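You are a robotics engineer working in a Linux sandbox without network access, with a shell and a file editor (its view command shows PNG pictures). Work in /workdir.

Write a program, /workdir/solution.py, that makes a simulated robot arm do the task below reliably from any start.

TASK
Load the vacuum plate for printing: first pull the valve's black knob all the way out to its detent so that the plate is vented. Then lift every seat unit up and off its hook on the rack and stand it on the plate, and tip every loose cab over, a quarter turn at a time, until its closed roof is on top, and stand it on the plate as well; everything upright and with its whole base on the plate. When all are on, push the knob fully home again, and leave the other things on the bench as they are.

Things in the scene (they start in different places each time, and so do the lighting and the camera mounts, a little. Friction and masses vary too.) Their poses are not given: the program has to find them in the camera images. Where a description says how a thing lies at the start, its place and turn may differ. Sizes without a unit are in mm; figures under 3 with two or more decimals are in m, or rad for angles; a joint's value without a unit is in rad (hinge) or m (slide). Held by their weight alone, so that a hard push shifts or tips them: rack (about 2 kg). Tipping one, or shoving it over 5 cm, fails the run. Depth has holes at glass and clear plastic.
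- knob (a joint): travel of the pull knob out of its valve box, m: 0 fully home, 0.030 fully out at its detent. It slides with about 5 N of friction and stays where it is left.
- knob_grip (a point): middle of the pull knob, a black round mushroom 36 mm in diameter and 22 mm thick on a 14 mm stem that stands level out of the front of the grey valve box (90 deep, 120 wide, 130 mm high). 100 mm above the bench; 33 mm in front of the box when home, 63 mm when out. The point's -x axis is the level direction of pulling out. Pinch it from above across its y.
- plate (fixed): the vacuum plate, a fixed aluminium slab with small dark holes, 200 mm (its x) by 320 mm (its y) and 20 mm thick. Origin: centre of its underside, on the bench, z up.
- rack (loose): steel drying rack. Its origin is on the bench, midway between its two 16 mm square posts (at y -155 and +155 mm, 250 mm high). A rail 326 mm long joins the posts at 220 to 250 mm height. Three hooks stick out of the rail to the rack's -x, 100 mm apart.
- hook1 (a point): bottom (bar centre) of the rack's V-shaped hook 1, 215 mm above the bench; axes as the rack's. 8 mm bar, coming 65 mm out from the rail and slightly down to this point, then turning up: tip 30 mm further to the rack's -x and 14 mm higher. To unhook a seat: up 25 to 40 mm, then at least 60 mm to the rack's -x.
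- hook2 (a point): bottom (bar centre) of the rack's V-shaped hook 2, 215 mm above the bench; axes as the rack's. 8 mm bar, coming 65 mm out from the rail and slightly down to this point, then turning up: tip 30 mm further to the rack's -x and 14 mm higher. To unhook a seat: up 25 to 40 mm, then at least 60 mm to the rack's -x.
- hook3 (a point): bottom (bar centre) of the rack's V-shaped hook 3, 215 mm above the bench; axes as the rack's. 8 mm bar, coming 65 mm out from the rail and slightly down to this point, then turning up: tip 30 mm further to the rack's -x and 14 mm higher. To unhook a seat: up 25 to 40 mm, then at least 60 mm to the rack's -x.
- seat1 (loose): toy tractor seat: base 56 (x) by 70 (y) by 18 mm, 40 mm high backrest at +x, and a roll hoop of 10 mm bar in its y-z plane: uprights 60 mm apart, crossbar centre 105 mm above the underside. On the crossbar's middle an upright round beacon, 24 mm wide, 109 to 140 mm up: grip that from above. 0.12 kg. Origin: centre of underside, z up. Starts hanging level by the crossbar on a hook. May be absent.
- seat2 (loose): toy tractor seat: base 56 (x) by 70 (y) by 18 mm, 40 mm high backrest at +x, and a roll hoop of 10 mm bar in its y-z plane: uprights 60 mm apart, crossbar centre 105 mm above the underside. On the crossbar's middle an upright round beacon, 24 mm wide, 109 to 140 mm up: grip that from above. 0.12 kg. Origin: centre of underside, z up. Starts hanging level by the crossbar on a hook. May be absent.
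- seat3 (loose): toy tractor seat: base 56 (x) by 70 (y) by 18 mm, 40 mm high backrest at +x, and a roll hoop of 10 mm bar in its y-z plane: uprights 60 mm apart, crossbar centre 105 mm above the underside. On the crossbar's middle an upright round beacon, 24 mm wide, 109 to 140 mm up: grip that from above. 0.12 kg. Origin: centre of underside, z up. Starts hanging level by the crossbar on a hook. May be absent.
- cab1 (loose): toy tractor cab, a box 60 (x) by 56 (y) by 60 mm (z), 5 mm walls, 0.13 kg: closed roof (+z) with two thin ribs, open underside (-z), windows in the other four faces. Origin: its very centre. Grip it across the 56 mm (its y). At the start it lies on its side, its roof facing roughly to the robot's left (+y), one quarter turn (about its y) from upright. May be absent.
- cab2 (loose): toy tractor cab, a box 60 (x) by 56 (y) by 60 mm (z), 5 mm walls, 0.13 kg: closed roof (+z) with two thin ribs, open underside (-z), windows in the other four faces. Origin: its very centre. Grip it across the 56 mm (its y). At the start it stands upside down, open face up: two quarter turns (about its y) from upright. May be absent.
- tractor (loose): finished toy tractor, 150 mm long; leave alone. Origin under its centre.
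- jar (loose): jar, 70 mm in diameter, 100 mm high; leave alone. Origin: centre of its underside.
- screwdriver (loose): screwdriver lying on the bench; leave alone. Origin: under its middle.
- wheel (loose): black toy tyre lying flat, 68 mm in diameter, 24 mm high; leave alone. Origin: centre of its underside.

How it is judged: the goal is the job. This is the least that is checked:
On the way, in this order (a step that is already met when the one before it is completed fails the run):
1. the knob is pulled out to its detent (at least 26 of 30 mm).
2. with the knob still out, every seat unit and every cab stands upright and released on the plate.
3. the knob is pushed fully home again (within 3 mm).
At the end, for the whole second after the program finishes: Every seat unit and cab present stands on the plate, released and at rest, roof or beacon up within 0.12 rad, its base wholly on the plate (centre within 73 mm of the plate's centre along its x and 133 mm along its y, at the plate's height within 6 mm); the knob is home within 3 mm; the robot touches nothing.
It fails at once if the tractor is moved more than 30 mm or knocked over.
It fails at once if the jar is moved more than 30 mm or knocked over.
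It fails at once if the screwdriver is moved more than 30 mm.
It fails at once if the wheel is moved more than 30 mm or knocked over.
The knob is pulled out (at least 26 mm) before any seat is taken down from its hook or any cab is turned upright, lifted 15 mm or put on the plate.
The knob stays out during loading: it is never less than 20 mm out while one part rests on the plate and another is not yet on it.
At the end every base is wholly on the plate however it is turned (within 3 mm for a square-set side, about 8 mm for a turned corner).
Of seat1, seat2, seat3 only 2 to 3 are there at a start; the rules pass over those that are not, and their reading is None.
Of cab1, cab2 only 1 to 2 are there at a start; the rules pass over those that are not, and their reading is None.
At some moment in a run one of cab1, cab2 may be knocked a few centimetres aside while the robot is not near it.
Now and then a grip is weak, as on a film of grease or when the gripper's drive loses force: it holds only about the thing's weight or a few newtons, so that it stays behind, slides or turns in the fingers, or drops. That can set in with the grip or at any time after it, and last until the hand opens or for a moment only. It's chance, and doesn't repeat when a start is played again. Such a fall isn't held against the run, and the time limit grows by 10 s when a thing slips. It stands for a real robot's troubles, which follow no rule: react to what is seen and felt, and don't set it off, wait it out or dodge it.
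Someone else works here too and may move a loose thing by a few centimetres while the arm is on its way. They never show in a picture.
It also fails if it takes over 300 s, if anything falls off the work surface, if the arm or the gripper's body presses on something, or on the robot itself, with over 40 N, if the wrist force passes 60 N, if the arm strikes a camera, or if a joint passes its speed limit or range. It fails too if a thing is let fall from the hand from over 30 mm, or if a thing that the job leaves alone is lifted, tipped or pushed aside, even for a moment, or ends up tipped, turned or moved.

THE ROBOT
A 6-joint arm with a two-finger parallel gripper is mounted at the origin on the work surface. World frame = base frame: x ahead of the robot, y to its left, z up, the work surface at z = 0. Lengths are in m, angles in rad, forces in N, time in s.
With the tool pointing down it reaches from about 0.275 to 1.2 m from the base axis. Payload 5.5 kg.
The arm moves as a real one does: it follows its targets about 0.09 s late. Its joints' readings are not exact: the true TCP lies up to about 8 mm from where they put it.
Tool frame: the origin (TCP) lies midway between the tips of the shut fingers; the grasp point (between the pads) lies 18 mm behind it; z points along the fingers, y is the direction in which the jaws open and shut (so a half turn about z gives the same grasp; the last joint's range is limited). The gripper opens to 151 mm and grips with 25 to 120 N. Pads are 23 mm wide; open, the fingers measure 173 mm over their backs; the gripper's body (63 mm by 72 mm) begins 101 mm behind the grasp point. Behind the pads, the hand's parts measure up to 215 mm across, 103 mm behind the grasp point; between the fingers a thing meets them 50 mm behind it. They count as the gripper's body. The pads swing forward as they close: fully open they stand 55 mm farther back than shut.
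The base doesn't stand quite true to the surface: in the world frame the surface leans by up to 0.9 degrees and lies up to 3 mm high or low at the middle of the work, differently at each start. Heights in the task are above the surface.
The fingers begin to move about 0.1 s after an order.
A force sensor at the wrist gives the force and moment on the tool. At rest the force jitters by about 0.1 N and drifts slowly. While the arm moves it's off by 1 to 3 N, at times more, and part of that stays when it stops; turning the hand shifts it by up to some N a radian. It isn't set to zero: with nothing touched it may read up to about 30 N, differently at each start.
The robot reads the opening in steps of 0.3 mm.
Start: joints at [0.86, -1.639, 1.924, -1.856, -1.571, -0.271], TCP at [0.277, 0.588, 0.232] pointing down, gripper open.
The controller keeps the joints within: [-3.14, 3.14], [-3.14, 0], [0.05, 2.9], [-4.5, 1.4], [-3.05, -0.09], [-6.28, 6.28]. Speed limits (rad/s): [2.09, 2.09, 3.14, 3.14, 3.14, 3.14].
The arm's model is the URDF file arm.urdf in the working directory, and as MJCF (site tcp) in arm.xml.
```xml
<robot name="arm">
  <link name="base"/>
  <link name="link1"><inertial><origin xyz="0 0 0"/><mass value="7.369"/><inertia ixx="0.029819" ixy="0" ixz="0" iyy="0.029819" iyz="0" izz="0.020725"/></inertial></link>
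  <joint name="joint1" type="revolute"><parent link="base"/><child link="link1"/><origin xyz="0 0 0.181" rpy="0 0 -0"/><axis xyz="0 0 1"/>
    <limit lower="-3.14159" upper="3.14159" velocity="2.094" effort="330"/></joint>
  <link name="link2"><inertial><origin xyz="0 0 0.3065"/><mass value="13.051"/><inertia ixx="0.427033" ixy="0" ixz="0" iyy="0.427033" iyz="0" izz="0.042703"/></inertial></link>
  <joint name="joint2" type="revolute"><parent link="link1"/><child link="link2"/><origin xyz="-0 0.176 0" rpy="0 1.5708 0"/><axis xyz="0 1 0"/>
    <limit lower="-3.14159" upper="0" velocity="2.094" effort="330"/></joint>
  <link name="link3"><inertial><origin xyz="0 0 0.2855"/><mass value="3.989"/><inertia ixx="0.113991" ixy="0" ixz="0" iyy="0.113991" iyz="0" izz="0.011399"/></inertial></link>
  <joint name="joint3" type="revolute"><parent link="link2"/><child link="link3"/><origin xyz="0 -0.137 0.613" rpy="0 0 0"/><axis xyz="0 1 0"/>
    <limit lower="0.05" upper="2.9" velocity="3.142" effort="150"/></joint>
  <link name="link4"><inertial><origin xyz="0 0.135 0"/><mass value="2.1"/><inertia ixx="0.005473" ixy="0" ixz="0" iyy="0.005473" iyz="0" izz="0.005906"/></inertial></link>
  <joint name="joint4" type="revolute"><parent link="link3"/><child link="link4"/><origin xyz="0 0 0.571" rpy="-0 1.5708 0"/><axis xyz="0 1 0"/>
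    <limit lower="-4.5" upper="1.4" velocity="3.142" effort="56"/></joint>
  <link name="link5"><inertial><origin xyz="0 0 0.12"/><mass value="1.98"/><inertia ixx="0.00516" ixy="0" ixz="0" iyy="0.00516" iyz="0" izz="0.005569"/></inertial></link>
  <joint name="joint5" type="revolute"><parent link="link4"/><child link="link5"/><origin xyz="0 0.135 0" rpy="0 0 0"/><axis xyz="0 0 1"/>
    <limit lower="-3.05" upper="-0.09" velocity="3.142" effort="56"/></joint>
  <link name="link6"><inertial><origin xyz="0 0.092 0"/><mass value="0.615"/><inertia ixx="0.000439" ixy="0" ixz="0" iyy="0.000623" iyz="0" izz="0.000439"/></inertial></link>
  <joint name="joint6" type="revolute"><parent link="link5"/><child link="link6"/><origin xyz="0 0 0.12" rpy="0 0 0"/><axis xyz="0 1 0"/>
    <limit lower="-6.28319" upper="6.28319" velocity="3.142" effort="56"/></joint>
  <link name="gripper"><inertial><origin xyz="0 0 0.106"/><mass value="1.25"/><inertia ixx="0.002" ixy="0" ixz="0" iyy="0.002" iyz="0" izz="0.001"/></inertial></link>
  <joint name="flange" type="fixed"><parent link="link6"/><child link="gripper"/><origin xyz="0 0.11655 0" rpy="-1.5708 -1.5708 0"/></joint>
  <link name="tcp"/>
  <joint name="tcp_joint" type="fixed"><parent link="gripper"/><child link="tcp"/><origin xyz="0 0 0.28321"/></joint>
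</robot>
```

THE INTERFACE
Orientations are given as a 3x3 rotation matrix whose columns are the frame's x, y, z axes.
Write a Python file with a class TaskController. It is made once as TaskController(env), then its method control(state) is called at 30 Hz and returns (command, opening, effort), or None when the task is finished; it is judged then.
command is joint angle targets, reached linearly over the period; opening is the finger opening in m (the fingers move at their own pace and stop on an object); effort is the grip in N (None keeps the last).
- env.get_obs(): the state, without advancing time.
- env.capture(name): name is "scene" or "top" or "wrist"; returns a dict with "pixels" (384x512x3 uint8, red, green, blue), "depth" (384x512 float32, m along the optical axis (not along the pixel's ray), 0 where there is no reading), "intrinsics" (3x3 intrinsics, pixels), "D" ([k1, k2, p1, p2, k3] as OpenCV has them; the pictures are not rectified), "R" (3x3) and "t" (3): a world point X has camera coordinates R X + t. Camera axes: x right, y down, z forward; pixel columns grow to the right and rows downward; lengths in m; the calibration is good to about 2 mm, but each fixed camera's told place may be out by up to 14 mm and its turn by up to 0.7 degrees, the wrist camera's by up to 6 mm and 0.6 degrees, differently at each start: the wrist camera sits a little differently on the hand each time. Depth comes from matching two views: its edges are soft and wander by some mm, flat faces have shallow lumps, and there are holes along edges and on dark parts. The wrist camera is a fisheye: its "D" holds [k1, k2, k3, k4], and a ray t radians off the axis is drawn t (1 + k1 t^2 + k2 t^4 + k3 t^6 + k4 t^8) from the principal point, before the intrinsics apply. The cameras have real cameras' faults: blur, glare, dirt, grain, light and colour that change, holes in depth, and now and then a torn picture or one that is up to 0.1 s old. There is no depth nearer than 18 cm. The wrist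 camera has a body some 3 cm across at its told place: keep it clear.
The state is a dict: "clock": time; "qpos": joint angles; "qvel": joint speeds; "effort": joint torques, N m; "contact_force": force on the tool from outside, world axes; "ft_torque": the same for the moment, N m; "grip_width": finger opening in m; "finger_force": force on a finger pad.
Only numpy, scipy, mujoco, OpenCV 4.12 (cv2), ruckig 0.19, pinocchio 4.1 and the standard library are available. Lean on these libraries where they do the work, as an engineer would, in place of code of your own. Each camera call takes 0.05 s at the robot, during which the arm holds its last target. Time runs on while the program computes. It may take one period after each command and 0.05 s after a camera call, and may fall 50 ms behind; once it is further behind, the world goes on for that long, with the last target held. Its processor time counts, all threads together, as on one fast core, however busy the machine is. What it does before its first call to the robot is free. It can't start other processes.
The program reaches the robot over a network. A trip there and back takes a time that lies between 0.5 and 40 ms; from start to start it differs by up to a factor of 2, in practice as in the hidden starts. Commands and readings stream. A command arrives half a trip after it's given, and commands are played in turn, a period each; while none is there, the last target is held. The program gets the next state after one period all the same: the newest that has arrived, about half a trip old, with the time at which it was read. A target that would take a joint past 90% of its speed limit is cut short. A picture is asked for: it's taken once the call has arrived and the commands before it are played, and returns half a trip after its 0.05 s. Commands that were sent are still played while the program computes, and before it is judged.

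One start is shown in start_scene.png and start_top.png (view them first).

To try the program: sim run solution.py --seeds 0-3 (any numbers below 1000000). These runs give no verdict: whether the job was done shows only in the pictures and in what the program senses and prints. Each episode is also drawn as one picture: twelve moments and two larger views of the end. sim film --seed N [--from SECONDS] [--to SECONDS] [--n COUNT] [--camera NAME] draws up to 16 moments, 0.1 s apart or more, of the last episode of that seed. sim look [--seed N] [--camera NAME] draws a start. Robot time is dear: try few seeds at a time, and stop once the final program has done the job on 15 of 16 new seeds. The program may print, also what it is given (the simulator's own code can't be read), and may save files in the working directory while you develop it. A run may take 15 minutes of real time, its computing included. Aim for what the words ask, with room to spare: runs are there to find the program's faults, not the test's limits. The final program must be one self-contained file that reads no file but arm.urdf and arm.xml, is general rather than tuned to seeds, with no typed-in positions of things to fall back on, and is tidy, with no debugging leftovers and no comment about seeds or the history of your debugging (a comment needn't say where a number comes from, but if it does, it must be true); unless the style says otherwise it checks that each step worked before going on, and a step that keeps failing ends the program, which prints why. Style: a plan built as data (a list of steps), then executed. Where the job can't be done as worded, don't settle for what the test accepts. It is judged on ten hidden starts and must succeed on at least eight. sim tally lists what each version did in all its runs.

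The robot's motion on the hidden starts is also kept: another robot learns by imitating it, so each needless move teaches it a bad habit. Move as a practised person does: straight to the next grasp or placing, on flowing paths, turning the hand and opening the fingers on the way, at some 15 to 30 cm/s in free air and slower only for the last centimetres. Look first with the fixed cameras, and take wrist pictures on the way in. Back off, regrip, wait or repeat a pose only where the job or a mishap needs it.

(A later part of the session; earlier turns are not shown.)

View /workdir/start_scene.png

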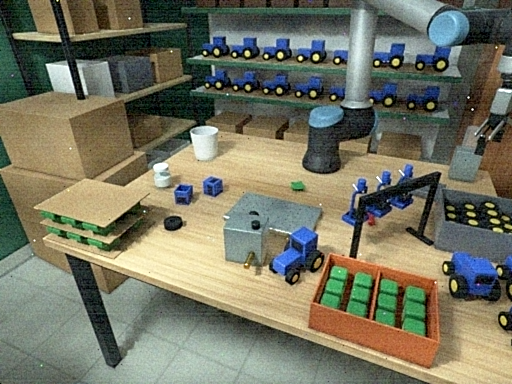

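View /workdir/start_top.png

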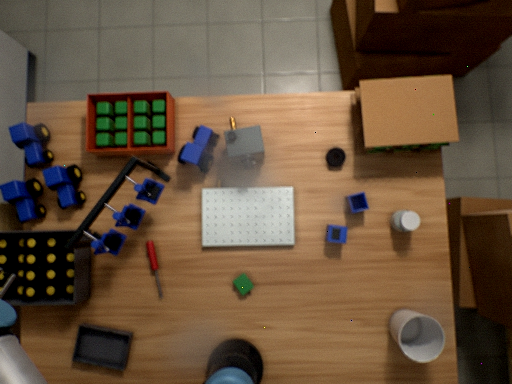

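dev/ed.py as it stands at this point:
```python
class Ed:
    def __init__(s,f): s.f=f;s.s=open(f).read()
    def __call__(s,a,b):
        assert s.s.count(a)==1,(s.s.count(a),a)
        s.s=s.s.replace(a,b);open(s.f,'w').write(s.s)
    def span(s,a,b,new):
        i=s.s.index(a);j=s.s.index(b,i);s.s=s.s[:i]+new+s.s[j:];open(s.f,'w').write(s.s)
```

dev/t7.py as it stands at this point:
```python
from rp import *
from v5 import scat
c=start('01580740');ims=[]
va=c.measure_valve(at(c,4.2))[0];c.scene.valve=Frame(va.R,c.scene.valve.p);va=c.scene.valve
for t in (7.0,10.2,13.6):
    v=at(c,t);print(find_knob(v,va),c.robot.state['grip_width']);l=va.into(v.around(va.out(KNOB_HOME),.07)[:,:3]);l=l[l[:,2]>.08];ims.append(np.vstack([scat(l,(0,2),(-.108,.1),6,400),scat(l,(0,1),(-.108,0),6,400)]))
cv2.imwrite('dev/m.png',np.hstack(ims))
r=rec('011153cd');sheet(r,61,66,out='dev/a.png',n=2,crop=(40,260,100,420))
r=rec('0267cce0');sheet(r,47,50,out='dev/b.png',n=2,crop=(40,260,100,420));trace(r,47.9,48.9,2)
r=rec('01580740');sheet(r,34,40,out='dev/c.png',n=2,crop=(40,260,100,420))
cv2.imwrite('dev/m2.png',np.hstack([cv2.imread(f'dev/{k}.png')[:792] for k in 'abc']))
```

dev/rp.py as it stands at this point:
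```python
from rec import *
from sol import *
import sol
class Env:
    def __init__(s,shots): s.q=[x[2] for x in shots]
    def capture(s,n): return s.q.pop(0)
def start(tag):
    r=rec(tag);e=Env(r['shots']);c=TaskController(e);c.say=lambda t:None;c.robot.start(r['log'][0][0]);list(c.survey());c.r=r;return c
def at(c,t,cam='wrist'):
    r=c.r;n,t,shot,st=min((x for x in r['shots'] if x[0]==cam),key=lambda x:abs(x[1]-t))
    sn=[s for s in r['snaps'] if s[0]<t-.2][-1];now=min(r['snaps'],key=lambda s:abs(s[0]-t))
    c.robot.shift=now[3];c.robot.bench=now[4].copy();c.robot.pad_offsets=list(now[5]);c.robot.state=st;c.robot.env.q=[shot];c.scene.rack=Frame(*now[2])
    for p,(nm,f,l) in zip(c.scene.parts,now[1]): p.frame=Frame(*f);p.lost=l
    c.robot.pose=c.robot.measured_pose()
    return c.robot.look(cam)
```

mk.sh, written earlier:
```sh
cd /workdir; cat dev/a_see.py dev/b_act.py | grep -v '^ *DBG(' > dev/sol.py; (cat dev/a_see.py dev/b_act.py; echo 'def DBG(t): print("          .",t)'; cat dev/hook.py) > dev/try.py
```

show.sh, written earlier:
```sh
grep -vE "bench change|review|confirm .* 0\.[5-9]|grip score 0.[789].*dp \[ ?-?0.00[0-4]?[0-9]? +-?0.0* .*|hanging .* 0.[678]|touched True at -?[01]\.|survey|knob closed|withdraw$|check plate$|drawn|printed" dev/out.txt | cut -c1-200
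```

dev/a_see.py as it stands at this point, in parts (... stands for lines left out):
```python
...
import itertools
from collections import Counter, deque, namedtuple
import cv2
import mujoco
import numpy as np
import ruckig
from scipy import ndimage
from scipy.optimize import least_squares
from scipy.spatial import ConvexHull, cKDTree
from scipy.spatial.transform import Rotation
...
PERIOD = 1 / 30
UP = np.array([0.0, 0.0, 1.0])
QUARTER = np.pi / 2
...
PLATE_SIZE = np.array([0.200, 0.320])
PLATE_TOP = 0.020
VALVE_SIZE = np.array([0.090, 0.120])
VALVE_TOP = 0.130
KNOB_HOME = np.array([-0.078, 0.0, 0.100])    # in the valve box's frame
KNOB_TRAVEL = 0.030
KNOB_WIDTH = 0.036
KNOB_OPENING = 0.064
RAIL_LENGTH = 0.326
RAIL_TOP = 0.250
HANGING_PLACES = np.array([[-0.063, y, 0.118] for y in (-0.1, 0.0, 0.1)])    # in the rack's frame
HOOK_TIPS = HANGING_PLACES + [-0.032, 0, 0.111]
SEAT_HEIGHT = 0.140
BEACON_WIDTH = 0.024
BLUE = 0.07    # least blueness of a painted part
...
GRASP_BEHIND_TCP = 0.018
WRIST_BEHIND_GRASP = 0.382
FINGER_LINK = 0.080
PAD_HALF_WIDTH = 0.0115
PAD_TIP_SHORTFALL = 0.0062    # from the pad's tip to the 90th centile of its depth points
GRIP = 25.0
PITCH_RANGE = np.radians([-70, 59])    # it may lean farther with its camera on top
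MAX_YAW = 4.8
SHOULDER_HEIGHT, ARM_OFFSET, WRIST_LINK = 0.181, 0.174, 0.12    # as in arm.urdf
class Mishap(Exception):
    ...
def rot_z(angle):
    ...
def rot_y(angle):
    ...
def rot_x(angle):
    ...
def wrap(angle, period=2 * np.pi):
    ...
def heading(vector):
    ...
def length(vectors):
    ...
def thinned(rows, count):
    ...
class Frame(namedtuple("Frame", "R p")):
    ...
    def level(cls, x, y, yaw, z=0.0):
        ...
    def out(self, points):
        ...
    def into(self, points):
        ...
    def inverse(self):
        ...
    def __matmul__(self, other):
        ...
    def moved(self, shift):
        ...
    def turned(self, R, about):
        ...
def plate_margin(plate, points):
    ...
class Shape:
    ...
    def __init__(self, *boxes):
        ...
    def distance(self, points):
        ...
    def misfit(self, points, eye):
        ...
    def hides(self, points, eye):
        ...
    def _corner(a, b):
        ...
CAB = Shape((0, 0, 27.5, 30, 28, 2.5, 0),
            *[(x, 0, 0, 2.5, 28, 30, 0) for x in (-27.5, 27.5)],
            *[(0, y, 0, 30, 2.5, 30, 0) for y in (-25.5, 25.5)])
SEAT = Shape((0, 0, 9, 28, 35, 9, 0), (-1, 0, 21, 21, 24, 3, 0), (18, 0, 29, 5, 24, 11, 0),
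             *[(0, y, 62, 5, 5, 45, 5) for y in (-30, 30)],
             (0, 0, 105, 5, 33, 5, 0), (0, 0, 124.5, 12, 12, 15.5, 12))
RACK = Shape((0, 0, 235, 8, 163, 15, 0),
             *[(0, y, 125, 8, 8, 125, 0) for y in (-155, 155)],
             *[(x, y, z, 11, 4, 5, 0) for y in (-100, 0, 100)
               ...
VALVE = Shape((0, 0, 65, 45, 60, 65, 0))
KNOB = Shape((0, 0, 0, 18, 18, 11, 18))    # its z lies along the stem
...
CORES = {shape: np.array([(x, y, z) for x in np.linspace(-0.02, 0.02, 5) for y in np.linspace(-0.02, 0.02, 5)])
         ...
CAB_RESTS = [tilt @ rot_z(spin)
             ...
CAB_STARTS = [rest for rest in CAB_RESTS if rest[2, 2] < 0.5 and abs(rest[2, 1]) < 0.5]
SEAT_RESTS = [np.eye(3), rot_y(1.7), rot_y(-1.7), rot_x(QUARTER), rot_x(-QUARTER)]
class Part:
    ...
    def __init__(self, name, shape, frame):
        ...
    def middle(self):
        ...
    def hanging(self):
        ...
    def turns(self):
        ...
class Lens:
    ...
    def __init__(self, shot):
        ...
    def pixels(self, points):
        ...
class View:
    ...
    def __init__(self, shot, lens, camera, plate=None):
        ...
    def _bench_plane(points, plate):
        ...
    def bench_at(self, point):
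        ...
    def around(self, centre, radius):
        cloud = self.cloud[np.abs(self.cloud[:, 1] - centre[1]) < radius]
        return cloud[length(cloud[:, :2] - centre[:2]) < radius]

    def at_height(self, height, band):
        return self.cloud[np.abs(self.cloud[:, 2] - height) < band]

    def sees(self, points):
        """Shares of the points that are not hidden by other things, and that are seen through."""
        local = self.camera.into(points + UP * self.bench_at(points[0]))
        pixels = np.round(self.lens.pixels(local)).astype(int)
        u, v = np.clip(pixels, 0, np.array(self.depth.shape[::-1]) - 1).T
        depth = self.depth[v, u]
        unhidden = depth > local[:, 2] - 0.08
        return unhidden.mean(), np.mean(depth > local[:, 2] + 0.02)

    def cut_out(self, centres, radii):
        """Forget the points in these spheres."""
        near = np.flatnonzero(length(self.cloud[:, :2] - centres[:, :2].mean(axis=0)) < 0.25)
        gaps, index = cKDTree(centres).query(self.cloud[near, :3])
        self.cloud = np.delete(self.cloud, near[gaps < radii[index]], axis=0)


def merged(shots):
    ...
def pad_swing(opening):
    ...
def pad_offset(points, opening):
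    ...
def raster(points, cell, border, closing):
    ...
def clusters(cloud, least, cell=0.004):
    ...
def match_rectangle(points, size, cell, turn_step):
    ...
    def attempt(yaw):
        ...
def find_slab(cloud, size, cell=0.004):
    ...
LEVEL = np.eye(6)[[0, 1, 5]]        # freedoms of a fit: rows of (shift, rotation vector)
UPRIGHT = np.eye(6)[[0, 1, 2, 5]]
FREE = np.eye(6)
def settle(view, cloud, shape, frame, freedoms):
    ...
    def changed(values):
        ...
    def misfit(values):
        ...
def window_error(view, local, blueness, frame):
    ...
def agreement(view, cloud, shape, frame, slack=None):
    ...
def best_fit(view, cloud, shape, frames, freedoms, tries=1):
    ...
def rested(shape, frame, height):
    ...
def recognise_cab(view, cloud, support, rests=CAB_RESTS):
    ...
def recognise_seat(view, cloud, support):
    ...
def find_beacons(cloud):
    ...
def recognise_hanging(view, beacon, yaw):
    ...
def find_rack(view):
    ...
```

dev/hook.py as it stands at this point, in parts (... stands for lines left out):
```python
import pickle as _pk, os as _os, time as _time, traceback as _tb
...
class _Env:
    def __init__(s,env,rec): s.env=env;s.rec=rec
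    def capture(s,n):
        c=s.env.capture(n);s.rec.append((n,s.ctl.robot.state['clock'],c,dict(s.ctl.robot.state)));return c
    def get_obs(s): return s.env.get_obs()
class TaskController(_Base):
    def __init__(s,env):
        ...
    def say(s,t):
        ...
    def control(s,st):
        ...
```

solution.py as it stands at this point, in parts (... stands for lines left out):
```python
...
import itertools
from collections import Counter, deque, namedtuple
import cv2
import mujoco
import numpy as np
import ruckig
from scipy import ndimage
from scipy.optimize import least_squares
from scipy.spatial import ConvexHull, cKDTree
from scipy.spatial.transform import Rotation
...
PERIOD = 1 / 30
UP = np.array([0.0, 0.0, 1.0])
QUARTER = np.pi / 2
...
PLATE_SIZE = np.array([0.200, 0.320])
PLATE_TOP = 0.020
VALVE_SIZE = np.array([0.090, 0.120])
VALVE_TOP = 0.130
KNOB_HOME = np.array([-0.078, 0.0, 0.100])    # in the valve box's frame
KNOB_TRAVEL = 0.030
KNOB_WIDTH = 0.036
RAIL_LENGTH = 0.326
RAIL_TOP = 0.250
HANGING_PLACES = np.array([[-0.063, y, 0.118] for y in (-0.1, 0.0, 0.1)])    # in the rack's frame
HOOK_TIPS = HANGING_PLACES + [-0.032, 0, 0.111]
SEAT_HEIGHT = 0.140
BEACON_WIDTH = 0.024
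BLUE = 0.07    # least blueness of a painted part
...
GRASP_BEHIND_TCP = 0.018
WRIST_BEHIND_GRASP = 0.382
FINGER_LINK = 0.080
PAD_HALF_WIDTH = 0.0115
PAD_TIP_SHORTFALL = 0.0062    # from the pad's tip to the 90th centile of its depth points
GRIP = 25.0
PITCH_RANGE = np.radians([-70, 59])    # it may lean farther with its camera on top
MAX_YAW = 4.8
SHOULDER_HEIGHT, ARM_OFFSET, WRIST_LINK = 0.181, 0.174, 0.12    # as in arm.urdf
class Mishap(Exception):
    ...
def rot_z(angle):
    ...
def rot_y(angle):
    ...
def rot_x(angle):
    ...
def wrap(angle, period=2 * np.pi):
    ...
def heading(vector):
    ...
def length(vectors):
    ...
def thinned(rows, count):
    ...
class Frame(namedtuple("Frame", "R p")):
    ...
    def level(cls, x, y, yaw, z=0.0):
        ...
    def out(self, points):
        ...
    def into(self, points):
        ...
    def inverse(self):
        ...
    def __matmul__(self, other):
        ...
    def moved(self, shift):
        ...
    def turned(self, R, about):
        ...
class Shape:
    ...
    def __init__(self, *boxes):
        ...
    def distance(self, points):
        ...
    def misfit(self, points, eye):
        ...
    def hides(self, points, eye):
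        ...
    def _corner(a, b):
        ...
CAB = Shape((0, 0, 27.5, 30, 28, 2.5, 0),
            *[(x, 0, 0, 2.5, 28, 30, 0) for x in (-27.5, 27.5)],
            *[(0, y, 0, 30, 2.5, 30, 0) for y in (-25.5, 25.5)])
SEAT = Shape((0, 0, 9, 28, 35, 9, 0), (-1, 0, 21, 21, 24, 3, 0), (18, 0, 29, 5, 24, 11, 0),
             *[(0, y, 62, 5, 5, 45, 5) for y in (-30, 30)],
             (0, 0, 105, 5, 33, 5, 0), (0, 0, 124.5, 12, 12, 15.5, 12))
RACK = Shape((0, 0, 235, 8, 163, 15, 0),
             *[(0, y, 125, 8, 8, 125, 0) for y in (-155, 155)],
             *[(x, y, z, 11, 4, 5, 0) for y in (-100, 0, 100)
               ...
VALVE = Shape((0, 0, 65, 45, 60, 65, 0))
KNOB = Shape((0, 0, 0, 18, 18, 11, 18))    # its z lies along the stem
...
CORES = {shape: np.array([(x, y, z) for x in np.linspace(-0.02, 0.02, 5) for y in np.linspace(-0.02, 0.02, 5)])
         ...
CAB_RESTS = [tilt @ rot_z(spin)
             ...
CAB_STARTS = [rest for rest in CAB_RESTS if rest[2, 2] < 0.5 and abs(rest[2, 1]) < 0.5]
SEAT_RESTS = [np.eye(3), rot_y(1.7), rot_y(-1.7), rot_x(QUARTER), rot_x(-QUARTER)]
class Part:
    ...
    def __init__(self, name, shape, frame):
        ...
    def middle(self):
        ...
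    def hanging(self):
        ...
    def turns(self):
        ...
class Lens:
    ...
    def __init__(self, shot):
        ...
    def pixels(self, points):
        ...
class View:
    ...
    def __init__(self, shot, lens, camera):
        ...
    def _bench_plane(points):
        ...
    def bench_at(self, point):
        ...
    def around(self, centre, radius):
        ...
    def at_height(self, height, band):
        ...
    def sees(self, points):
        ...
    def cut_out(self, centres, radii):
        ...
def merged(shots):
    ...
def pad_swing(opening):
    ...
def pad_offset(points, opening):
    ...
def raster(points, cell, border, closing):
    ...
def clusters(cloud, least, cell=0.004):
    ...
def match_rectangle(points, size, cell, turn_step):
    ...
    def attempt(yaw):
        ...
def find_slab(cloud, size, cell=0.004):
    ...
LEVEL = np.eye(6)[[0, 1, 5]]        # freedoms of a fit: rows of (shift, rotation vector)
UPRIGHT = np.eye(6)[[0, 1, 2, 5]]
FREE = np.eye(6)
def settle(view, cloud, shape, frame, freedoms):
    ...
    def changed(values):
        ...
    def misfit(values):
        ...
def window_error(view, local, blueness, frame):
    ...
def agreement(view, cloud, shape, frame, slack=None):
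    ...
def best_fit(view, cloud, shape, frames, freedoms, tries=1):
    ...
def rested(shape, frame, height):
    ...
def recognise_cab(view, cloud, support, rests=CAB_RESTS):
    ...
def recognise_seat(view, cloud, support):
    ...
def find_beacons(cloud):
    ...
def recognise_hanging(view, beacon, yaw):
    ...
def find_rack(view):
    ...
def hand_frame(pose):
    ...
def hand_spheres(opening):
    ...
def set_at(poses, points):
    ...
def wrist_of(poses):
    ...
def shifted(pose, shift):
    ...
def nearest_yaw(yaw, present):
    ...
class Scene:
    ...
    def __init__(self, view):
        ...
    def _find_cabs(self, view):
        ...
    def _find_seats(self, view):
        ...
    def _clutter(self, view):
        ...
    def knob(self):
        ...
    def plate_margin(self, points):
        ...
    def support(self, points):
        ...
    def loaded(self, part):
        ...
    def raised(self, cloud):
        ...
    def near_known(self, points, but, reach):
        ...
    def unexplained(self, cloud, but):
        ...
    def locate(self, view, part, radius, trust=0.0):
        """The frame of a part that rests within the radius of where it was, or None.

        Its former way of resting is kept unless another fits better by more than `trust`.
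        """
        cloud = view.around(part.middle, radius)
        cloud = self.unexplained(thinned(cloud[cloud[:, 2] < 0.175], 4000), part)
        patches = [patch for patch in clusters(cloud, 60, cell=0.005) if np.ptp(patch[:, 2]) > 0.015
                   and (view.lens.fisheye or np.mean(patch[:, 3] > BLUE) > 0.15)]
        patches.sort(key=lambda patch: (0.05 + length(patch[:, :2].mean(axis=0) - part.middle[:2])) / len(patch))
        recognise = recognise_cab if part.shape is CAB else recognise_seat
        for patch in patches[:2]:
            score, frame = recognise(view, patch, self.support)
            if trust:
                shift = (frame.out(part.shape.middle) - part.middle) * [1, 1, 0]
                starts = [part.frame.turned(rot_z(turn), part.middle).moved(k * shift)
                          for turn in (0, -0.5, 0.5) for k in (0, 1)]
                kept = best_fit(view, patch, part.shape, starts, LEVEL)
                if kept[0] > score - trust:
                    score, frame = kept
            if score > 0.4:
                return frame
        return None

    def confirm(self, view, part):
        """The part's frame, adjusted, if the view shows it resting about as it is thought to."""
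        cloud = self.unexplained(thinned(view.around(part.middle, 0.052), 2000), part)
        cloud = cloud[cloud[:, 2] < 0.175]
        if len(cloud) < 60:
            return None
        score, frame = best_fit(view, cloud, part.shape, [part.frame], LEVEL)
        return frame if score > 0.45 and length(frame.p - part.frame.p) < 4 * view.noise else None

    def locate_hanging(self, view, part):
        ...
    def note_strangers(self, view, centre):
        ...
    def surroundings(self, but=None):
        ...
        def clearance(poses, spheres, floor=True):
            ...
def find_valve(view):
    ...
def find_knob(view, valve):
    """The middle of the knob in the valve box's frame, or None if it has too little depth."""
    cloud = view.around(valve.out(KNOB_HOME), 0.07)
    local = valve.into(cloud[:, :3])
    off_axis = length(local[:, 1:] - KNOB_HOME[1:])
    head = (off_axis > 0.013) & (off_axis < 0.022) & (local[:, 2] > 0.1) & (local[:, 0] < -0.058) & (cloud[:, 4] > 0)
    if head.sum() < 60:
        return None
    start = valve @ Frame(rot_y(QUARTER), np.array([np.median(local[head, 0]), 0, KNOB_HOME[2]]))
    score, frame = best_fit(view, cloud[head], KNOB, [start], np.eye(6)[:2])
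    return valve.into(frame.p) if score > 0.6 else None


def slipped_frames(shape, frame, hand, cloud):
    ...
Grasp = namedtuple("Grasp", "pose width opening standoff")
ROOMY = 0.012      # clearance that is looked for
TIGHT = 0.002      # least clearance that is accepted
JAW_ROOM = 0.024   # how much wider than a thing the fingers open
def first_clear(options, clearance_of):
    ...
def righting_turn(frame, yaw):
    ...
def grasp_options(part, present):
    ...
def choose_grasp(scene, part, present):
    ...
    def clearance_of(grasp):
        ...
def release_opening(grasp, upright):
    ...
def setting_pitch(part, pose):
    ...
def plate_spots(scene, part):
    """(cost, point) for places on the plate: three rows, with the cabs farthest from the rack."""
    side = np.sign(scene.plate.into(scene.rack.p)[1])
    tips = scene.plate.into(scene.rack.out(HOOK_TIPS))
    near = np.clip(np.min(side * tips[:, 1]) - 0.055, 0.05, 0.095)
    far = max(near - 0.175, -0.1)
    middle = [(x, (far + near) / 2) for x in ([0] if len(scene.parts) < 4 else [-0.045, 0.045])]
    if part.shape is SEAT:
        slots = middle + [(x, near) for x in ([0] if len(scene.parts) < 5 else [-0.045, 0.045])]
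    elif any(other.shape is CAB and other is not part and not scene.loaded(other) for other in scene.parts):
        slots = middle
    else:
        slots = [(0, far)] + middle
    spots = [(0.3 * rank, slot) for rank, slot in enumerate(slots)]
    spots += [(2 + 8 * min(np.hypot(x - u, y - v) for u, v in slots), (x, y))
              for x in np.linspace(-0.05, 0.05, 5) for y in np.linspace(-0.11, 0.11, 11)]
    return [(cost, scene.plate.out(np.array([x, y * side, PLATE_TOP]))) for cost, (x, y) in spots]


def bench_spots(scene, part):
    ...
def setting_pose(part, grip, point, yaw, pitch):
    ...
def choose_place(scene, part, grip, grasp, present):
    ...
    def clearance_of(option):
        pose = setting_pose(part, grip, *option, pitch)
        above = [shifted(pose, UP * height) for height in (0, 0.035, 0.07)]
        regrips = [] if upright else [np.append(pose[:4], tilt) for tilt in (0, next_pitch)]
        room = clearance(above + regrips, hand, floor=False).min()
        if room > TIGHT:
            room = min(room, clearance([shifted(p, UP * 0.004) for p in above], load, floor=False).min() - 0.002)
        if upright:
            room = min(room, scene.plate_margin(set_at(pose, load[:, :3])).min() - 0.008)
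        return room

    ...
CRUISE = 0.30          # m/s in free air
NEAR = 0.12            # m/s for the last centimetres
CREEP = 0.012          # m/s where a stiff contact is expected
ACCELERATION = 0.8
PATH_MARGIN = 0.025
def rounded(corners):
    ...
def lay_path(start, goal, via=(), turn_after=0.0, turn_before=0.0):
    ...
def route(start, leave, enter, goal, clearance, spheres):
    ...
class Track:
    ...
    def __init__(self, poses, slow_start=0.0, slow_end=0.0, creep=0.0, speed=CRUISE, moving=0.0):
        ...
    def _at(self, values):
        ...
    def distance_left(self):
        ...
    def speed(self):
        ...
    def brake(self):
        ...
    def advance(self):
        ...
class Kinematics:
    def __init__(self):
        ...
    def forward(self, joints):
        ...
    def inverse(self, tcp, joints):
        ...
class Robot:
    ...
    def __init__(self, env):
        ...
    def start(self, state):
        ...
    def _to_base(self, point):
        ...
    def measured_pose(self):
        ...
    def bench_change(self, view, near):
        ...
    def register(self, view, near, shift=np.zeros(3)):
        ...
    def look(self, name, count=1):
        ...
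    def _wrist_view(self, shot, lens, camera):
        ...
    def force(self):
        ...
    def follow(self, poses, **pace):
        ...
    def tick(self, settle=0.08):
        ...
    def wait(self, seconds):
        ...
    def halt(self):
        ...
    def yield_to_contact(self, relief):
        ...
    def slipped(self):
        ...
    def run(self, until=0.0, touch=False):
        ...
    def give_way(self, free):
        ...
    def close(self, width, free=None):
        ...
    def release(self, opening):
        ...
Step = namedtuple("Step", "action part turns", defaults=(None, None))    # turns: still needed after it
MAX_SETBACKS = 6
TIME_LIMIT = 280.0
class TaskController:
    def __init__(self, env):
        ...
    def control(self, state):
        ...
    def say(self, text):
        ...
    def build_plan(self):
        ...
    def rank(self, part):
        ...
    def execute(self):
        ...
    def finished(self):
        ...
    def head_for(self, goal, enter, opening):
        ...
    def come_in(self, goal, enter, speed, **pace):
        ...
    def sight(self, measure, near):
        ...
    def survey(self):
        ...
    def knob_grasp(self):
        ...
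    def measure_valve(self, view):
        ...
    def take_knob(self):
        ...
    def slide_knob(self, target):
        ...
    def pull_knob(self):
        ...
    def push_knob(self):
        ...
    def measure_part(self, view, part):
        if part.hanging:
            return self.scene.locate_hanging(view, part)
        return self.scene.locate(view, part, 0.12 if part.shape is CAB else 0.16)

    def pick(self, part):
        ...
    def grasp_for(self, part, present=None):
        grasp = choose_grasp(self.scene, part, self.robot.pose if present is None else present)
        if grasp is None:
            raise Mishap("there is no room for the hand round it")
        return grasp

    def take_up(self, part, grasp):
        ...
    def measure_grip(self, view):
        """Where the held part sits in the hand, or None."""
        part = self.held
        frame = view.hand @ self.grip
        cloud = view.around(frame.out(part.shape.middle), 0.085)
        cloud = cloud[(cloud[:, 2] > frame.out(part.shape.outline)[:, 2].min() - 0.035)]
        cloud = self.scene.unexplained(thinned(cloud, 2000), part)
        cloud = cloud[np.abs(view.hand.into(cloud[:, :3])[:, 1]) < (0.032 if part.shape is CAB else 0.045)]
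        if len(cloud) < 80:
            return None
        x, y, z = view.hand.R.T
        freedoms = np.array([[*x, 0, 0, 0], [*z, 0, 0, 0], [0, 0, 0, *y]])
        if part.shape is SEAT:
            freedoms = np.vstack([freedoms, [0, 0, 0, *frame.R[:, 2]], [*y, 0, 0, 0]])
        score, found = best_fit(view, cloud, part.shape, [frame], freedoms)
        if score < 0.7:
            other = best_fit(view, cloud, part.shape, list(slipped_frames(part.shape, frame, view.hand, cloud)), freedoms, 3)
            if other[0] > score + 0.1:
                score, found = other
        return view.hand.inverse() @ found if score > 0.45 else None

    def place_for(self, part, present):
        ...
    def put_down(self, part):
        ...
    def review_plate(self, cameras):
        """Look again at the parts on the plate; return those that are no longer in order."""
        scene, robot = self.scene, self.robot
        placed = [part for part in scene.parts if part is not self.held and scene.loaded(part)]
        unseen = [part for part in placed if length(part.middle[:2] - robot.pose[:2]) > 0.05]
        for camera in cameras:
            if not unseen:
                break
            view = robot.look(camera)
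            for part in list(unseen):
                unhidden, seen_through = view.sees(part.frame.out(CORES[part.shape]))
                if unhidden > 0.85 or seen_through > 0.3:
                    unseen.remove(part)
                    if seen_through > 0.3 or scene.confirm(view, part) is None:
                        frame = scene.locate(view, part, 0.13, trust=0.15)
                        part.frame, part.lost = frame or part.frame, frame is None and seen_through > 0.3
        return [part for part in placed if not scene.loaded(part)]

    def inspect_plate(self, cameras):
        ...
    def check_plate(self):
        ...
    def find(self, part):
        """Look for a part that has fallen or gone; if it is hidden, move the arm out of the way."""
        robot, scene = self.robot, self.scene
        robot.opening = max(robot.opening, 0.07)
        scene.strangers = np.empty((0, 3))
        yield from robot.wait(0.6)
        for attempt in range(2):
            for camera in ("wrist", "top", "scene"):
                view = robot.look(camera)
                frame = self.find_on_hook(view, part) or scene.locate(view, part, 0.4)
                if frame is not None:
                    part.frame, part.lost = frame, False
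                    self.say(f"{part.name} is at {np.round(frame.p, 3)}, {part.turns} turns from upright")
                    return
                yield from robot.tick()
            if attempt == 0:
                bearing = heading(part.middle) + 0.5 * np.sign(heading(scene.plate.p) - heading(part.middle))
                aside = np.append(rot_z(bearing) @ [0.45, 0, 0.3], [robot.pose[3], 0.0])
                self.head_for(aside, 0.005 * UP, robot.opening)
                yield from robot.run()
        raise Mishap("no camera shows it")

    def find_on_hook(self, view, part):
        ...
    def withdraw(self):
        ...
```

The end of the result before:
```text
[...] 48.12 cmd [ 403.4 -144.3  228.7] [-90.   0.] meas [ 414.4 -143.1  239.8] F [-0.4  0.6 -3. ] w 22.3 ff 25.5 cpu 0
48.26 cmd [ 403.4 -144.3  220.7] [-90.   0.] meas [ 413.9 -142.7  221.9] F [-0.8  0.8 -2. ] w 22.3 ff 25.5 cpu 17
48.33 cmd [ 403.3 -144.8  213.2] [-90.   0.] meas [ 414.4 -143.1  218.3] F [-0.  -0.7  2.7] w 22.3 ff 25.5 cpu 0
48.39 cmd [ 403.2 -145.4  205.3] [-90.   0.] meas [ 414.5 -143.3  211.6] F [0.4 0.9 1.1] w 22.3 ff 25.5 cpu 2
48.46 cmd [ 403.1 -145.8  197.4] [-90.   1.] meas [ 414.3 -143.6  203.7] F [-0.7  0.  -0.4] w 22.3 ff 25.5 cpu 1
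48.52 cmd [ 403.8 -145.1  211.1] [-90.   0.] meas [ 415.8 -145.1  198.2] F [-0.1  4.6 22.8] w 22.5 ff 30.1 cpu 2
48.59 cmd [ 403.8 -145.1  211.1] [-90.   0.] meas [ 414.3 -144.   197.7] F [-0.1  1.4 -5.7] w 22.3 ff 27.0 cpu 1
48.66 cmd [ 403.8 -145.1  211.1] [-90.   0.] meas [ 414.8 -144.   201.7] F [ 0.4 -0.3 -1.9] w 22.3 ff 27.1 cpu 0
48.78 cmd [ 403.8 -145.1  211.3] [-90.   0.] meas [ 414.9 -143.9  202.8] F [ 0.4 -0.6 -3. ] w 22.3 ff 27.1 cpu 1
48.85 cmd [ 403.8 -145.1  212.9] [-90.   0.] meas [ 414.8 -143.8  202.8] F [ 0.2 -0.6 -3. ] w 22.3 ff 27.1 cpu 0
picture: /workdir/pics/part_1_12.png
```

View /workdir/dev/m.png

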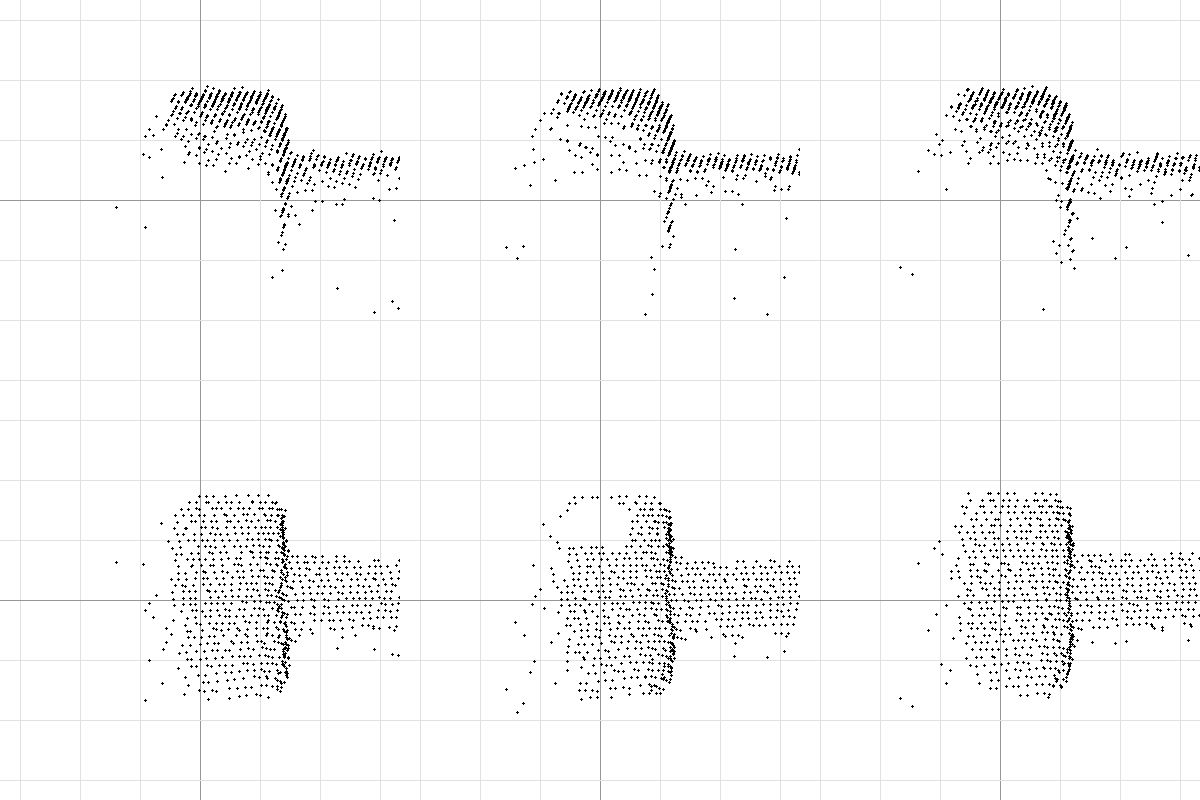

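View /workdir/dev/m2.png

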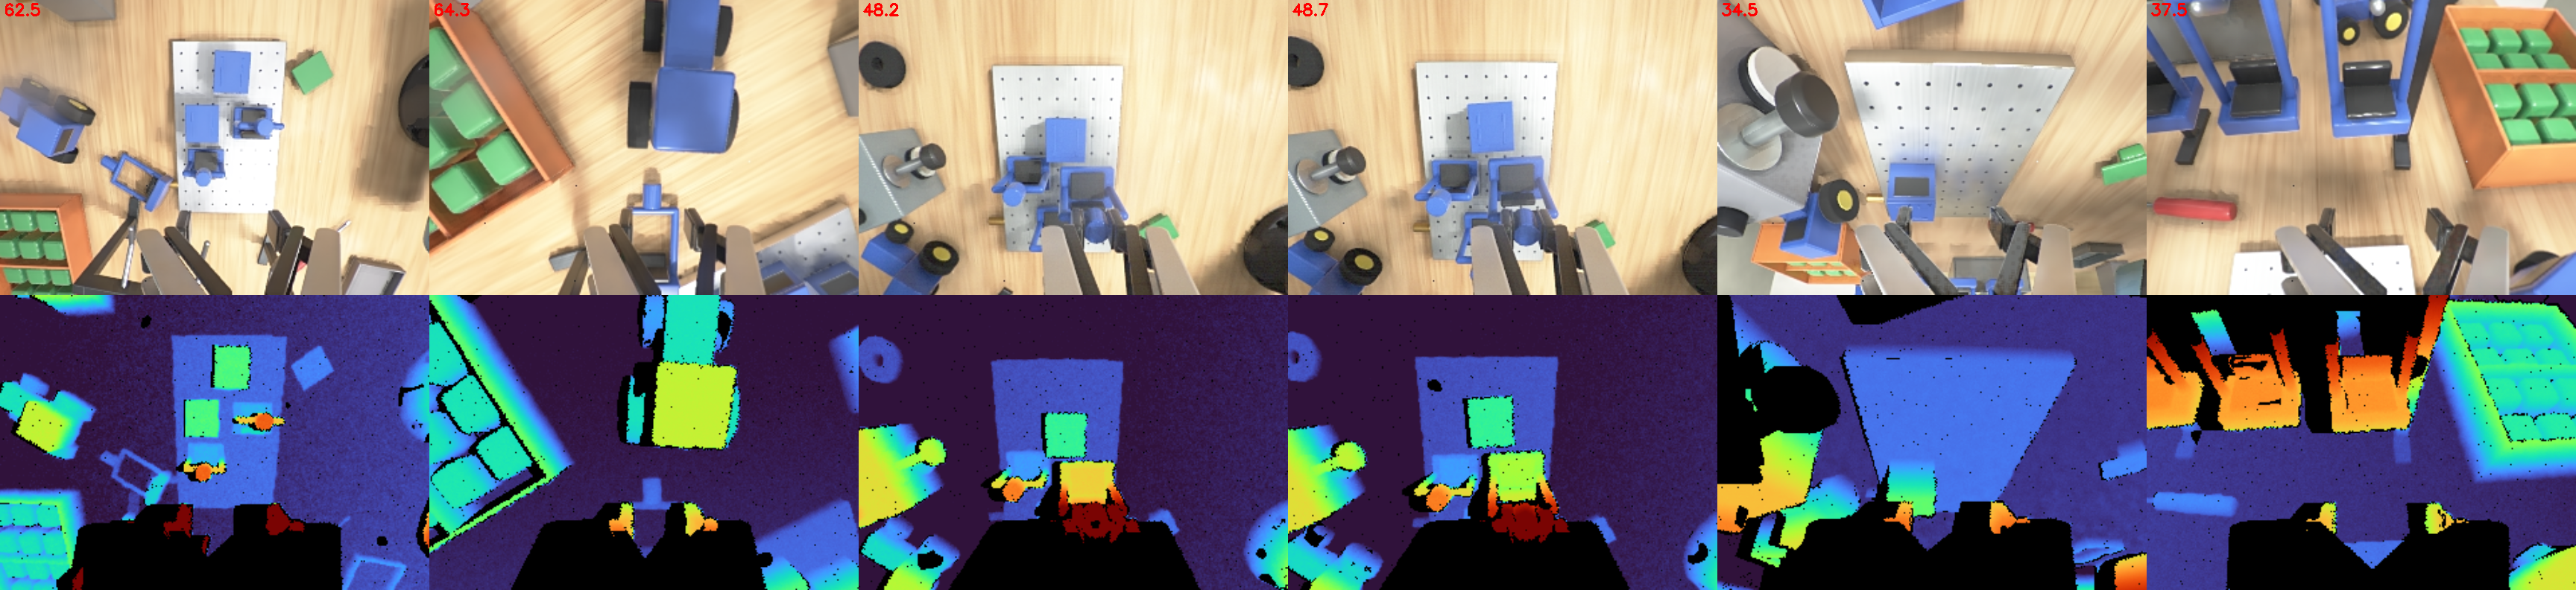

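```bash
cd /workdir/dev; python3 - <<'E'
from ed import Ed
R=Ed('a_see.py')
R.span("    def sees(self, points):","    def cut_out",'''    def _depth_beyond(self, points):
        """How much farther than each point the camera sees along its ray; NaN without a reading."""
        local = self.camera.into(points + UP * self.bench_at(points[0]))
        pixels = np.round(self.lens.pixels(local)).astype(int)
        u, v = np.clip(pixels, 0, np.array(self.depth.shape[::-1]) - 1).T
        return np.where(self.depth[v, u] > 0, self.depth[v, u] - local[:, 2], np.nan)

    def sees(self, points):
        """Shares of the points that are not hidden by other things, and that are seen through."""
        beyond = self._depth_beyond(points)
        return np.mean(beyond > -0.08), np.mean(beyond > 0.02)

    def bears_out(self, shape, frame):
        """Whether a fair part of the shape is seen where this frame puts it, and little is missing."""
        skin = thinned(shape.skin, 400)
        skin = skin[~shape.hides(skin, frame.into(self.camera.p))]
        beyond = self._depth_beyond(frame.out(skin))
        seen, missing = np.mean(np.abs(beyond) < 0.015), np.mean(beyond > 0.015)
        DBG(f"bears {seen:.2f} {missing:.2f}")
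        return seen > max(0.2, missing)

''')
R=Ed('b_act.py')
R('''    start = valve @ Frame(rot_y(QUARTER), np.array([np.median(local[head, 0]), 0, KNOB_HOME[2]]))
    score, frame = best_fit(view, cloud[head], KNOB, [start], np.eye(6)[:2])
''','''    back_face = np.percentile(local[head, 0], 96)
    start = valve @ Frame(rot_y(QUARTER), np.array([back_face - KNOB.halves[0, 2], 0, KNOB_HOME[2]]))
    score, frame = best_fit(view, cloud[head], KNOB, [start], np.array([[*valve.R[:, 1], 0, 0, 0]]))
''')
R("head = (off_axis > 0.013)","head = (off_axis > 0.011)")
R("clearance(above, load, floor=False).min() - 0.002)","clearance(above, load, floor=False).min() - 0.006)")
R("above = [shifted(pose, UP * height) for height in (0.004, 0.035, 0.07)]","above = [shifted(pose, UP * height) for height in (0.009, 0.04, 0.075)]")
R("room = clearance(above + regrips, hand, floor=False).min()","room = clearance([pose] + above[1:] + regrips, hand, floor=False).min()")
R('''np.percentile(patch[:, 3], 85) > BLUE / 2]
''','''np.percentile(patch[:, 3], 85) > BLUE / 2
                   and np.median(self.clutter.query(thinned(patch, 30)[:, :3])[0]) > 0.016]
''')
R("            if score > 0.4:\n","            if score > 0.4 and view.bears_out(part.shape, frame):\n")
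R('''        cloud = self.unexplained(thinned(view.around(part.middle, 0.052), 2000), part)
        cloud = cloud[cloud[:, 2] < 0.175]
''','''        cloud = thinned(self.raised(view.around(part.middle, 0.052 if part.shape is CAB else 0.11)), 2500)
        cloud = self.unexplained(cloud[part.shape.distance(part.frame.into(cloud[:, :3])) < 0.022], part)
''')
R('''        return frame if score > 0.45 and length(frame.p - part.frame.p) < 4 * view.noise else None''',
'''        close = length(frame.p - part.frame.p) < 0.012
        return frame if score > 0.45 and close and view.bears_out(part.shape, frame) else None''')
R('''        return self.scene.locate(view, part, 0.12 if part.shape is CAB else 0.16)
''','''        if part.shape is SEAT:
            return self.scene.confirm(view, part, FREE) or self.scene.locate(view, part, 0.16)
        return self.scene.locate(view, part, 0.13)
''')
R("def confirm(self, view, part):","def confirm(self, view, part, freedoms=LEVEL):")
R("best_fit(view, cloud, part.shape, [part.frame], LEVEL)","best_fit(view, cloud, part.shape, [part.frame], freedoms)")
R("part.frame, part.lost = frame or part.frame, frame is None and seen_through > 0.3","part.frame = frame or part.frame\n                        part.lost = frame is None and seen_through > 0.3 and part in placed")
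R('''        if grasp is None:
            raise''','''        if grasp is None:
            part.lost = True
            raise''')
R("robot.wait(0.6)","robot.wait(0.4)")
R=Ed('hook.py')
R("s.rec.append((n,s.ctl.robot.state['clock'],c,dict(s.ctl.robot.state)));return c","\n        if len(s.rec)<70 and (n!='scene' or len(s.rec)<6): s.rec.append((n,s.ctl.robot.state['clock'],c,dict(s.ctl.robot.state)))\n        return c")
R("c=s.env.capture(n);\n","c=s.env.capture(n)\n")
E
cd ..; sed -i 's/bench change|/bench change|bears 0.[5-9]|place \\[|grip score 0.8.*dp \\[ ?-?0.00[0-2]|knob error|/' dev/show.sh; sh dev/mk.sh;python3 dev/t7.py | head -3; cat > dev/t8.py <<'E'
from rp import *
c=start('011153cd');v=at(c,64.3);p=c.scene.parts[2];print(p.name,p.frame.p);f=c.measure_part(v,p);print(f and (f.p,f.R[:,2]))
if f: p.frame=f;c.scene.note_strangers(v,p.middle);print(choose_grasp(c.scene,p,c.robot.pose))
E
python3 dev/t8.py; rm data/r_*;(cat dev/try.py; echo "VICTIMS=('seat 2','cab 1');WHEN=(0.5,1.8);SALT=1"; cat dev/drop.py) > dev/try_drop.py; sim run dev/try_drop.py --seeds 14-17 > dev/out.txt; sh dev/show.sh
```

```text
[-0.1048  0.0001  0.1   ] 0.061985000000000005
[-0.1071  0.0005  0.1   ] 0.061985000000000005
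[-0.1073  0.0006  0.1   ] 0.061985000000000005
seat 1 [0.5548 0.1949 0.0298]
None
seed 14: ran (38.61 s, 0.75 s of it while the program computed)
  peaks (forces smoothed over 0.04 s; joint_speed as a share of its limit): {'wrist_N': 20.01, 'joint_speed': 0.56}; upsets: ['cab2 knocked at 23.0 s']
       0.0 s  found cab 1 (2 turns), seat 1 (0 turns), seat 2 (0 turns)
       0.0 s  pull knob
       6.8 s  knob moved 29.4 mm, end stop felt, seen 29.2 mm out
       6.8 s  pick: cab 1
              . locate cab 1 0.53 n 1465 d [-0.003  0.007  0.   ] up [ 0.  0. -1.]
      10.0 s  put down: cab 1
    DROP cab 1 11.8 [ 0.577 -0.308  0.05  -0.087  0.785]
      12.0 s  put down: cab 1: the grip faltered
      12.3 s  put down: cab 1
              . grip score 0.82 n 1326 dp [ 0.0062  0.     -0.0036] ang [ 0.   0.5 -0. ]
              . bears 0.46 0.01
      14.7 s  put down: cab 1: it now needs 1 more quarter turns, not 0
      14.7 s  pick: cab 1
      16.7 s  put down: cab 1
              . bears 0.49 0.00
      20.2 s  pick: seat 1
              . locate cab 1 0.57 n 386 d [ 0.015 -0.048  0.   ] up [ 0. -0.  1.]
      24.0 s  put down: seat 1
      26.8 s  pick: seat 2
      29.8 s  put down: seat 2
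    DROP seat 2 30.9 [0.485 0.208 0.317 1.3   0.   ]
      31.1 s  put down: seat 2: the grip faltered
      31.4 s  find: seat 2
              . locate seat 2 0.76 n 1081 d [ 0.036  0.048 -0.157] up [ 0.5  0.9 -0.1]
      31.8 s  seat 2 is at [0.524 0.226 0.03 ], 1 turns from upright
      31.8 s  pick: seat 2
      36.5 s  put down: seat 2
      36.5 s  put down: seat 2: there is no clear way for the hand
      36.5 s  put down: seat 2
      36.5 s  put down: seat 2: there is no clear way for the hand
      36.5 s  put down: seat 2
      36.5 s  put down: seat 2: there is no clear way for the hand
      36.5 s  put down: seat 2
      36.5 s  put down: seat 2: there is no clear way for the hand
      36.5 s  put down: seat 2
      36.5 s  put down: seat 2: there is no clear way for the hand
      36.5 s  giving up: 'put down: seat 2' has failed 6 times, last because there is no clear way for the hand
    WEAK [12.0, 31.1] maxcpu [(261, 29.8), (285, 31.8), (820, 0.0), (1921, 36.5)]
    REC 01fe1d58 [-0.0027  0.0017  0.0004] 8
seed 15: ran (71.58 s, 0.54 s of it while the program computed)
  peaks (forces smoothed over 0.04 s; joint_speed as a share of its limit): {'wrist_N': 21.91, 'joint_speed': 0.69}; upsets: ['cab1 knocked at 34.5 s']
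       0.0 s  found cab 1 (1 turns), seat 1 (0 turns), seat 2 (0 turns), seat 3 (0 turns)
       0.0 s  pull knob
       7.5 s  knob moved 28.5 mm, end stop felt, seen 28.1 mm out
       7.5 s  pick: cab 1
              . locate cab 1 0.87 n 1777 d [0.003 0.002 0.   ] up [0.3 1.  0. ]
      13.2 s  put down: cab 1
    DROP cab 1 14.1 [ 0.363 -0.268  0.097 -1.782 -0.353]
      14.2 s  put down: cab 1: the grip faltered
      14.6 s  find: cab 1
              . locate cab 1 0.80 n 1290 d [ 0.011  0.048 -0.064] up [ 0.   0.4 -0.9]
      15.0 s  cab 1 is at [ 0.379 -0.207  0.04 ], 2 turns from upright
      15.0 s  pick: cab 1
              . locate cab 1 0.28 n 1785 d [-0.001  0.002  0.01 ] up [ 0.  0. -1.]
              . locate cab 1 0.60 n 2194 d [-0.003 -0.002  0.001] up [-0.   0.5 -0.9]
      21.2 s  pick: cab 1: the fingers shut to 77 mm, not 56 mm
      21.2 s  find: cab 1
              . locate cab 1 0.87 n 2946 d [ 0.002 -0.    -0.002] up [ 0.   0.4 -0.9]
      21.6 s  cab 1 is at [ 0.378 -0.209  0.04 ], 2 turns from upright
      21.6 s  pick: cab 1
              . locate cab 1 0.83 n 1696 d [ 0.01  -0.005 -0.   ] up [-0.   0.4 -0.9]
      25.8 s  put down: cab 1
      28.2 s  pick: cab 1
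      30.1 s  put down: cab 1
              . grip score 0.89 n 1998 dp [-0.      0.      0.0023] ang [ 1.6 -0.1 -0. ]
      33.2 s  pick: seat 1
              . locate cab 1 0.56 n 366 d [-0.075 -0.018  0.   ] up [-0. -0.  1.]
              . bears 0.47 0.26
      36.9 s  pick: seat 1: cab 1 is no longer in its place on the plate
      36.9 s  put down: seat 1
      39.7 s  pick: cab 1
              . locate cab 1 0.86 n 1532 d [0.002 0.005 0.   ] up [0. 0. 1.]
      44.1 s  put down: cab 1
      46.4 s  pick: seat 2
      50.4 s  put down: seat 2
    DROP seat 2 51.0 [0.43  0.224 0.287 1.204 0.   ]
      51.1 s  put down: seat 2: the grip faltered
      51.5 s  find: seat 2
              . locate seat 2 0.73 n 540 d [ 0.017 -0.003 -0.154] up [-0.  0.  1.]
              . bears 0.42 0.07
      51.9 s  seat 2 is at [0.434 0.199 0.   ], 0 turns from upright
      51.9 s  pick: seat 2
              . bears 0.46 0.11
              . bears 0.49 0.29
      54.4 s  put down: seat 2
              . bears 0.41 0.06
      57.3 s  pick: seat 3
              . bears 0.41 0.30
      60.9 s  put down: seat 3
              . bears 0.42 0.24
              . bears 0.48 0.14
              . bears 0.32 0.08
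      63.9 s  push knob
              . bears 0.47 0.15
              . bears 0.32 0.12
      69.1 s  knob moved 30.3 mm, end stop felt, seen 0.1 mm out
              . bears 0.46 0.21
              . bears 0.31 0.08
      70.0 s  done
    WEAK [14.2, 51.1] maxcpu [(262, 51.9), (314, 63.9), (537, 21.6), (836, 0.0)]
    REC 00a7d519 [-0.0004 -0.0051 -0.002 ] 13
seed 16: ran (22.23 s, 0.05 s of it while the program computed)
  peaks (forces smoothed over 0.04 s; joint_speed as a share of its limit): {'wrist_N': 21.87, 'joint_speed': 0.64}; upsets: ['cab1 was moved 20 mm at 5.6 s']
       0.0 s  found cab 1 (1 turns), seat 1 (0 turns), seat 2 (0 turns)
       0.0 s  pull knob
       7.5 s  knob moved 28.8 mm, end stop felt, seen 28.7 mm out
       7.5 s  pick: cab 1
              . locate cab 1 0.80 n 1703 d [0.016 0.002 0.   ] up [0.3 0.9 0. ]
      11.0 s  put down: cab 1
    DROP cab 1 12.8 [ 0.441 -0.254  0.159 -0.815  0.121]
      12.9 s  put down: cab 1: the grip faltered
      13.3 s  find: cab 1
              . locate cab 1 0.70 n 1236 d [ 0.03  -0.021 -0.131] up [0. 0. 1.]
              . bears 0.41 0.07
      13.7 s  cab 1 is at [ 0.478 -0.259  0.03 ], 0 turns from upright
      13.7 s  pick: cab 1
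              . locate cab 1 0.78 n 1266 d [-0.     0.001  0.   ] up [0. 0. 1.]
              . bears 0.42 0.12
      17.9 s  put down: cab 1
      18.6 s  put down: cab 1: the hand met something
      18.6 s  put down: cab 1
      19.2 s  put down: cab 1: the hand met something
      19.2 s  put down: cab 1
      19.8 s  put down: cab 1: the hand met something
      19.8 s  put down: cab 1
      20.4 s  put down: cab 1: the hand met something
      20.4 s  put down: cab 1
      20.9 s  put down: cab 1: the hand met something
      20.9 s  giving up: 'put down: cab 1' has failed 6 times, last because the hand met something
    WEAK [12.9] maxcpu [(142, 13.7), (145, 19.2), (149, 20.4), (1334, 0.0)]
    REC 01cb0dd0 [-0.0039 -0.0001 -0.0029] 5
seed 17: ran (31.17 s, 0.34 s of it while the program computed)
  peaks (forces smoothed over 0.04 s; joint_speed as a share of its limit): {'wrist_N': 19.22, 'joint_speed': 0.65}
       0.0 s  found cab 1 (1 turns), cab 2 (2 turns), seat 1 (0 turns), seat 2 (0 turns)
       0.0 s  pull knob
       6.9 s  knob moved 28.9 mm, end stop felt, seen 28.4 mm out
       6.9 s  pick: cab 2
              . locate cab 2 0.78 n 1529 d [0.    0.005 0.   ] up [ 0.  0. -1.]
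      10.3 s  put down: cab 2
      12.9 s  put down: cab 2: the grip went weak
      12.9 s  find: cab 2
              . locate cab 2 0.84 n 2392 d [ 0. -0. -0.] up [ 0.  0. -1.]
              . bears 0.41 0.02
      13.3 s  cab 2 is at [ 0.568 -0.27   0.03 ], 2 turns from upright
      13.3 s  pick: cab 2
      13.9 s  put down: cab 2
              . grip score 0.59 n 1995 dp [0.0003 0.     0.0005] ang [ 0.9 -0.1 -0. ]
              . bears 0.45 0.01
      16.6 s  pick: cab 2
      18.6 s  put down: cab 2
              . bears 0.45 0.01
      22.5 s  pick: cab 1
              . locate cab 1 0.85 n 1716 d [-0.002  0.001  0.   ] up [0.7 0.8 0. ]
      26.9 s  put down: cab 1
    DROP cab 1 28.6 [ 0.405 -0.116  0.128 -1.733  0.428]
      28.8 s  put down: cab 1: the grip faltered
      29.1 s  find: cab 1
              . locate cab 1 0.81 n 1756 d [ 0.009 -0.059 -0.104] up [-0.9 -0.4  0. ]
              . bears 0.30 0.05
      29.5 s  cab 1 is at [ 0.423 -0.159  0.03 ], 1 turns from upright
      29.5 s  pick: cab 1
      29.5 s  pick: cab 1: there is no clear way for the hand
      29.5 s  pick: cab 1
      29.5 s  pick: cab 1: there is no clear way for the hand
      29.5 s  pick: cab 1
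      29.5 s  pick: cab 1: there is no clear way for the hand
      29.5 s  pick: cab 1
      29.5 s  pick: cab 1: there is no clear way for the hand
      29.5 s  pick: cab 1
      29.5 s  pick: cab 1: there is no clear way for the hand
      29.5 s  pick: cab 1
      29.5 s  pick: cab 1: there is no clear way for the hand
      29.5 s  giving up: 'pick: cab 1' has failed 6 times, last because there is no clear way for the hand
    WEAK [10.5, 28.8] maxcpu [(100, 15.8), (131, 13.3), (498, 29.5), (778, 0.0)]
    REC 03fddaed [ 0.0034 -0.0001 -0.0024] 6
4 run
```

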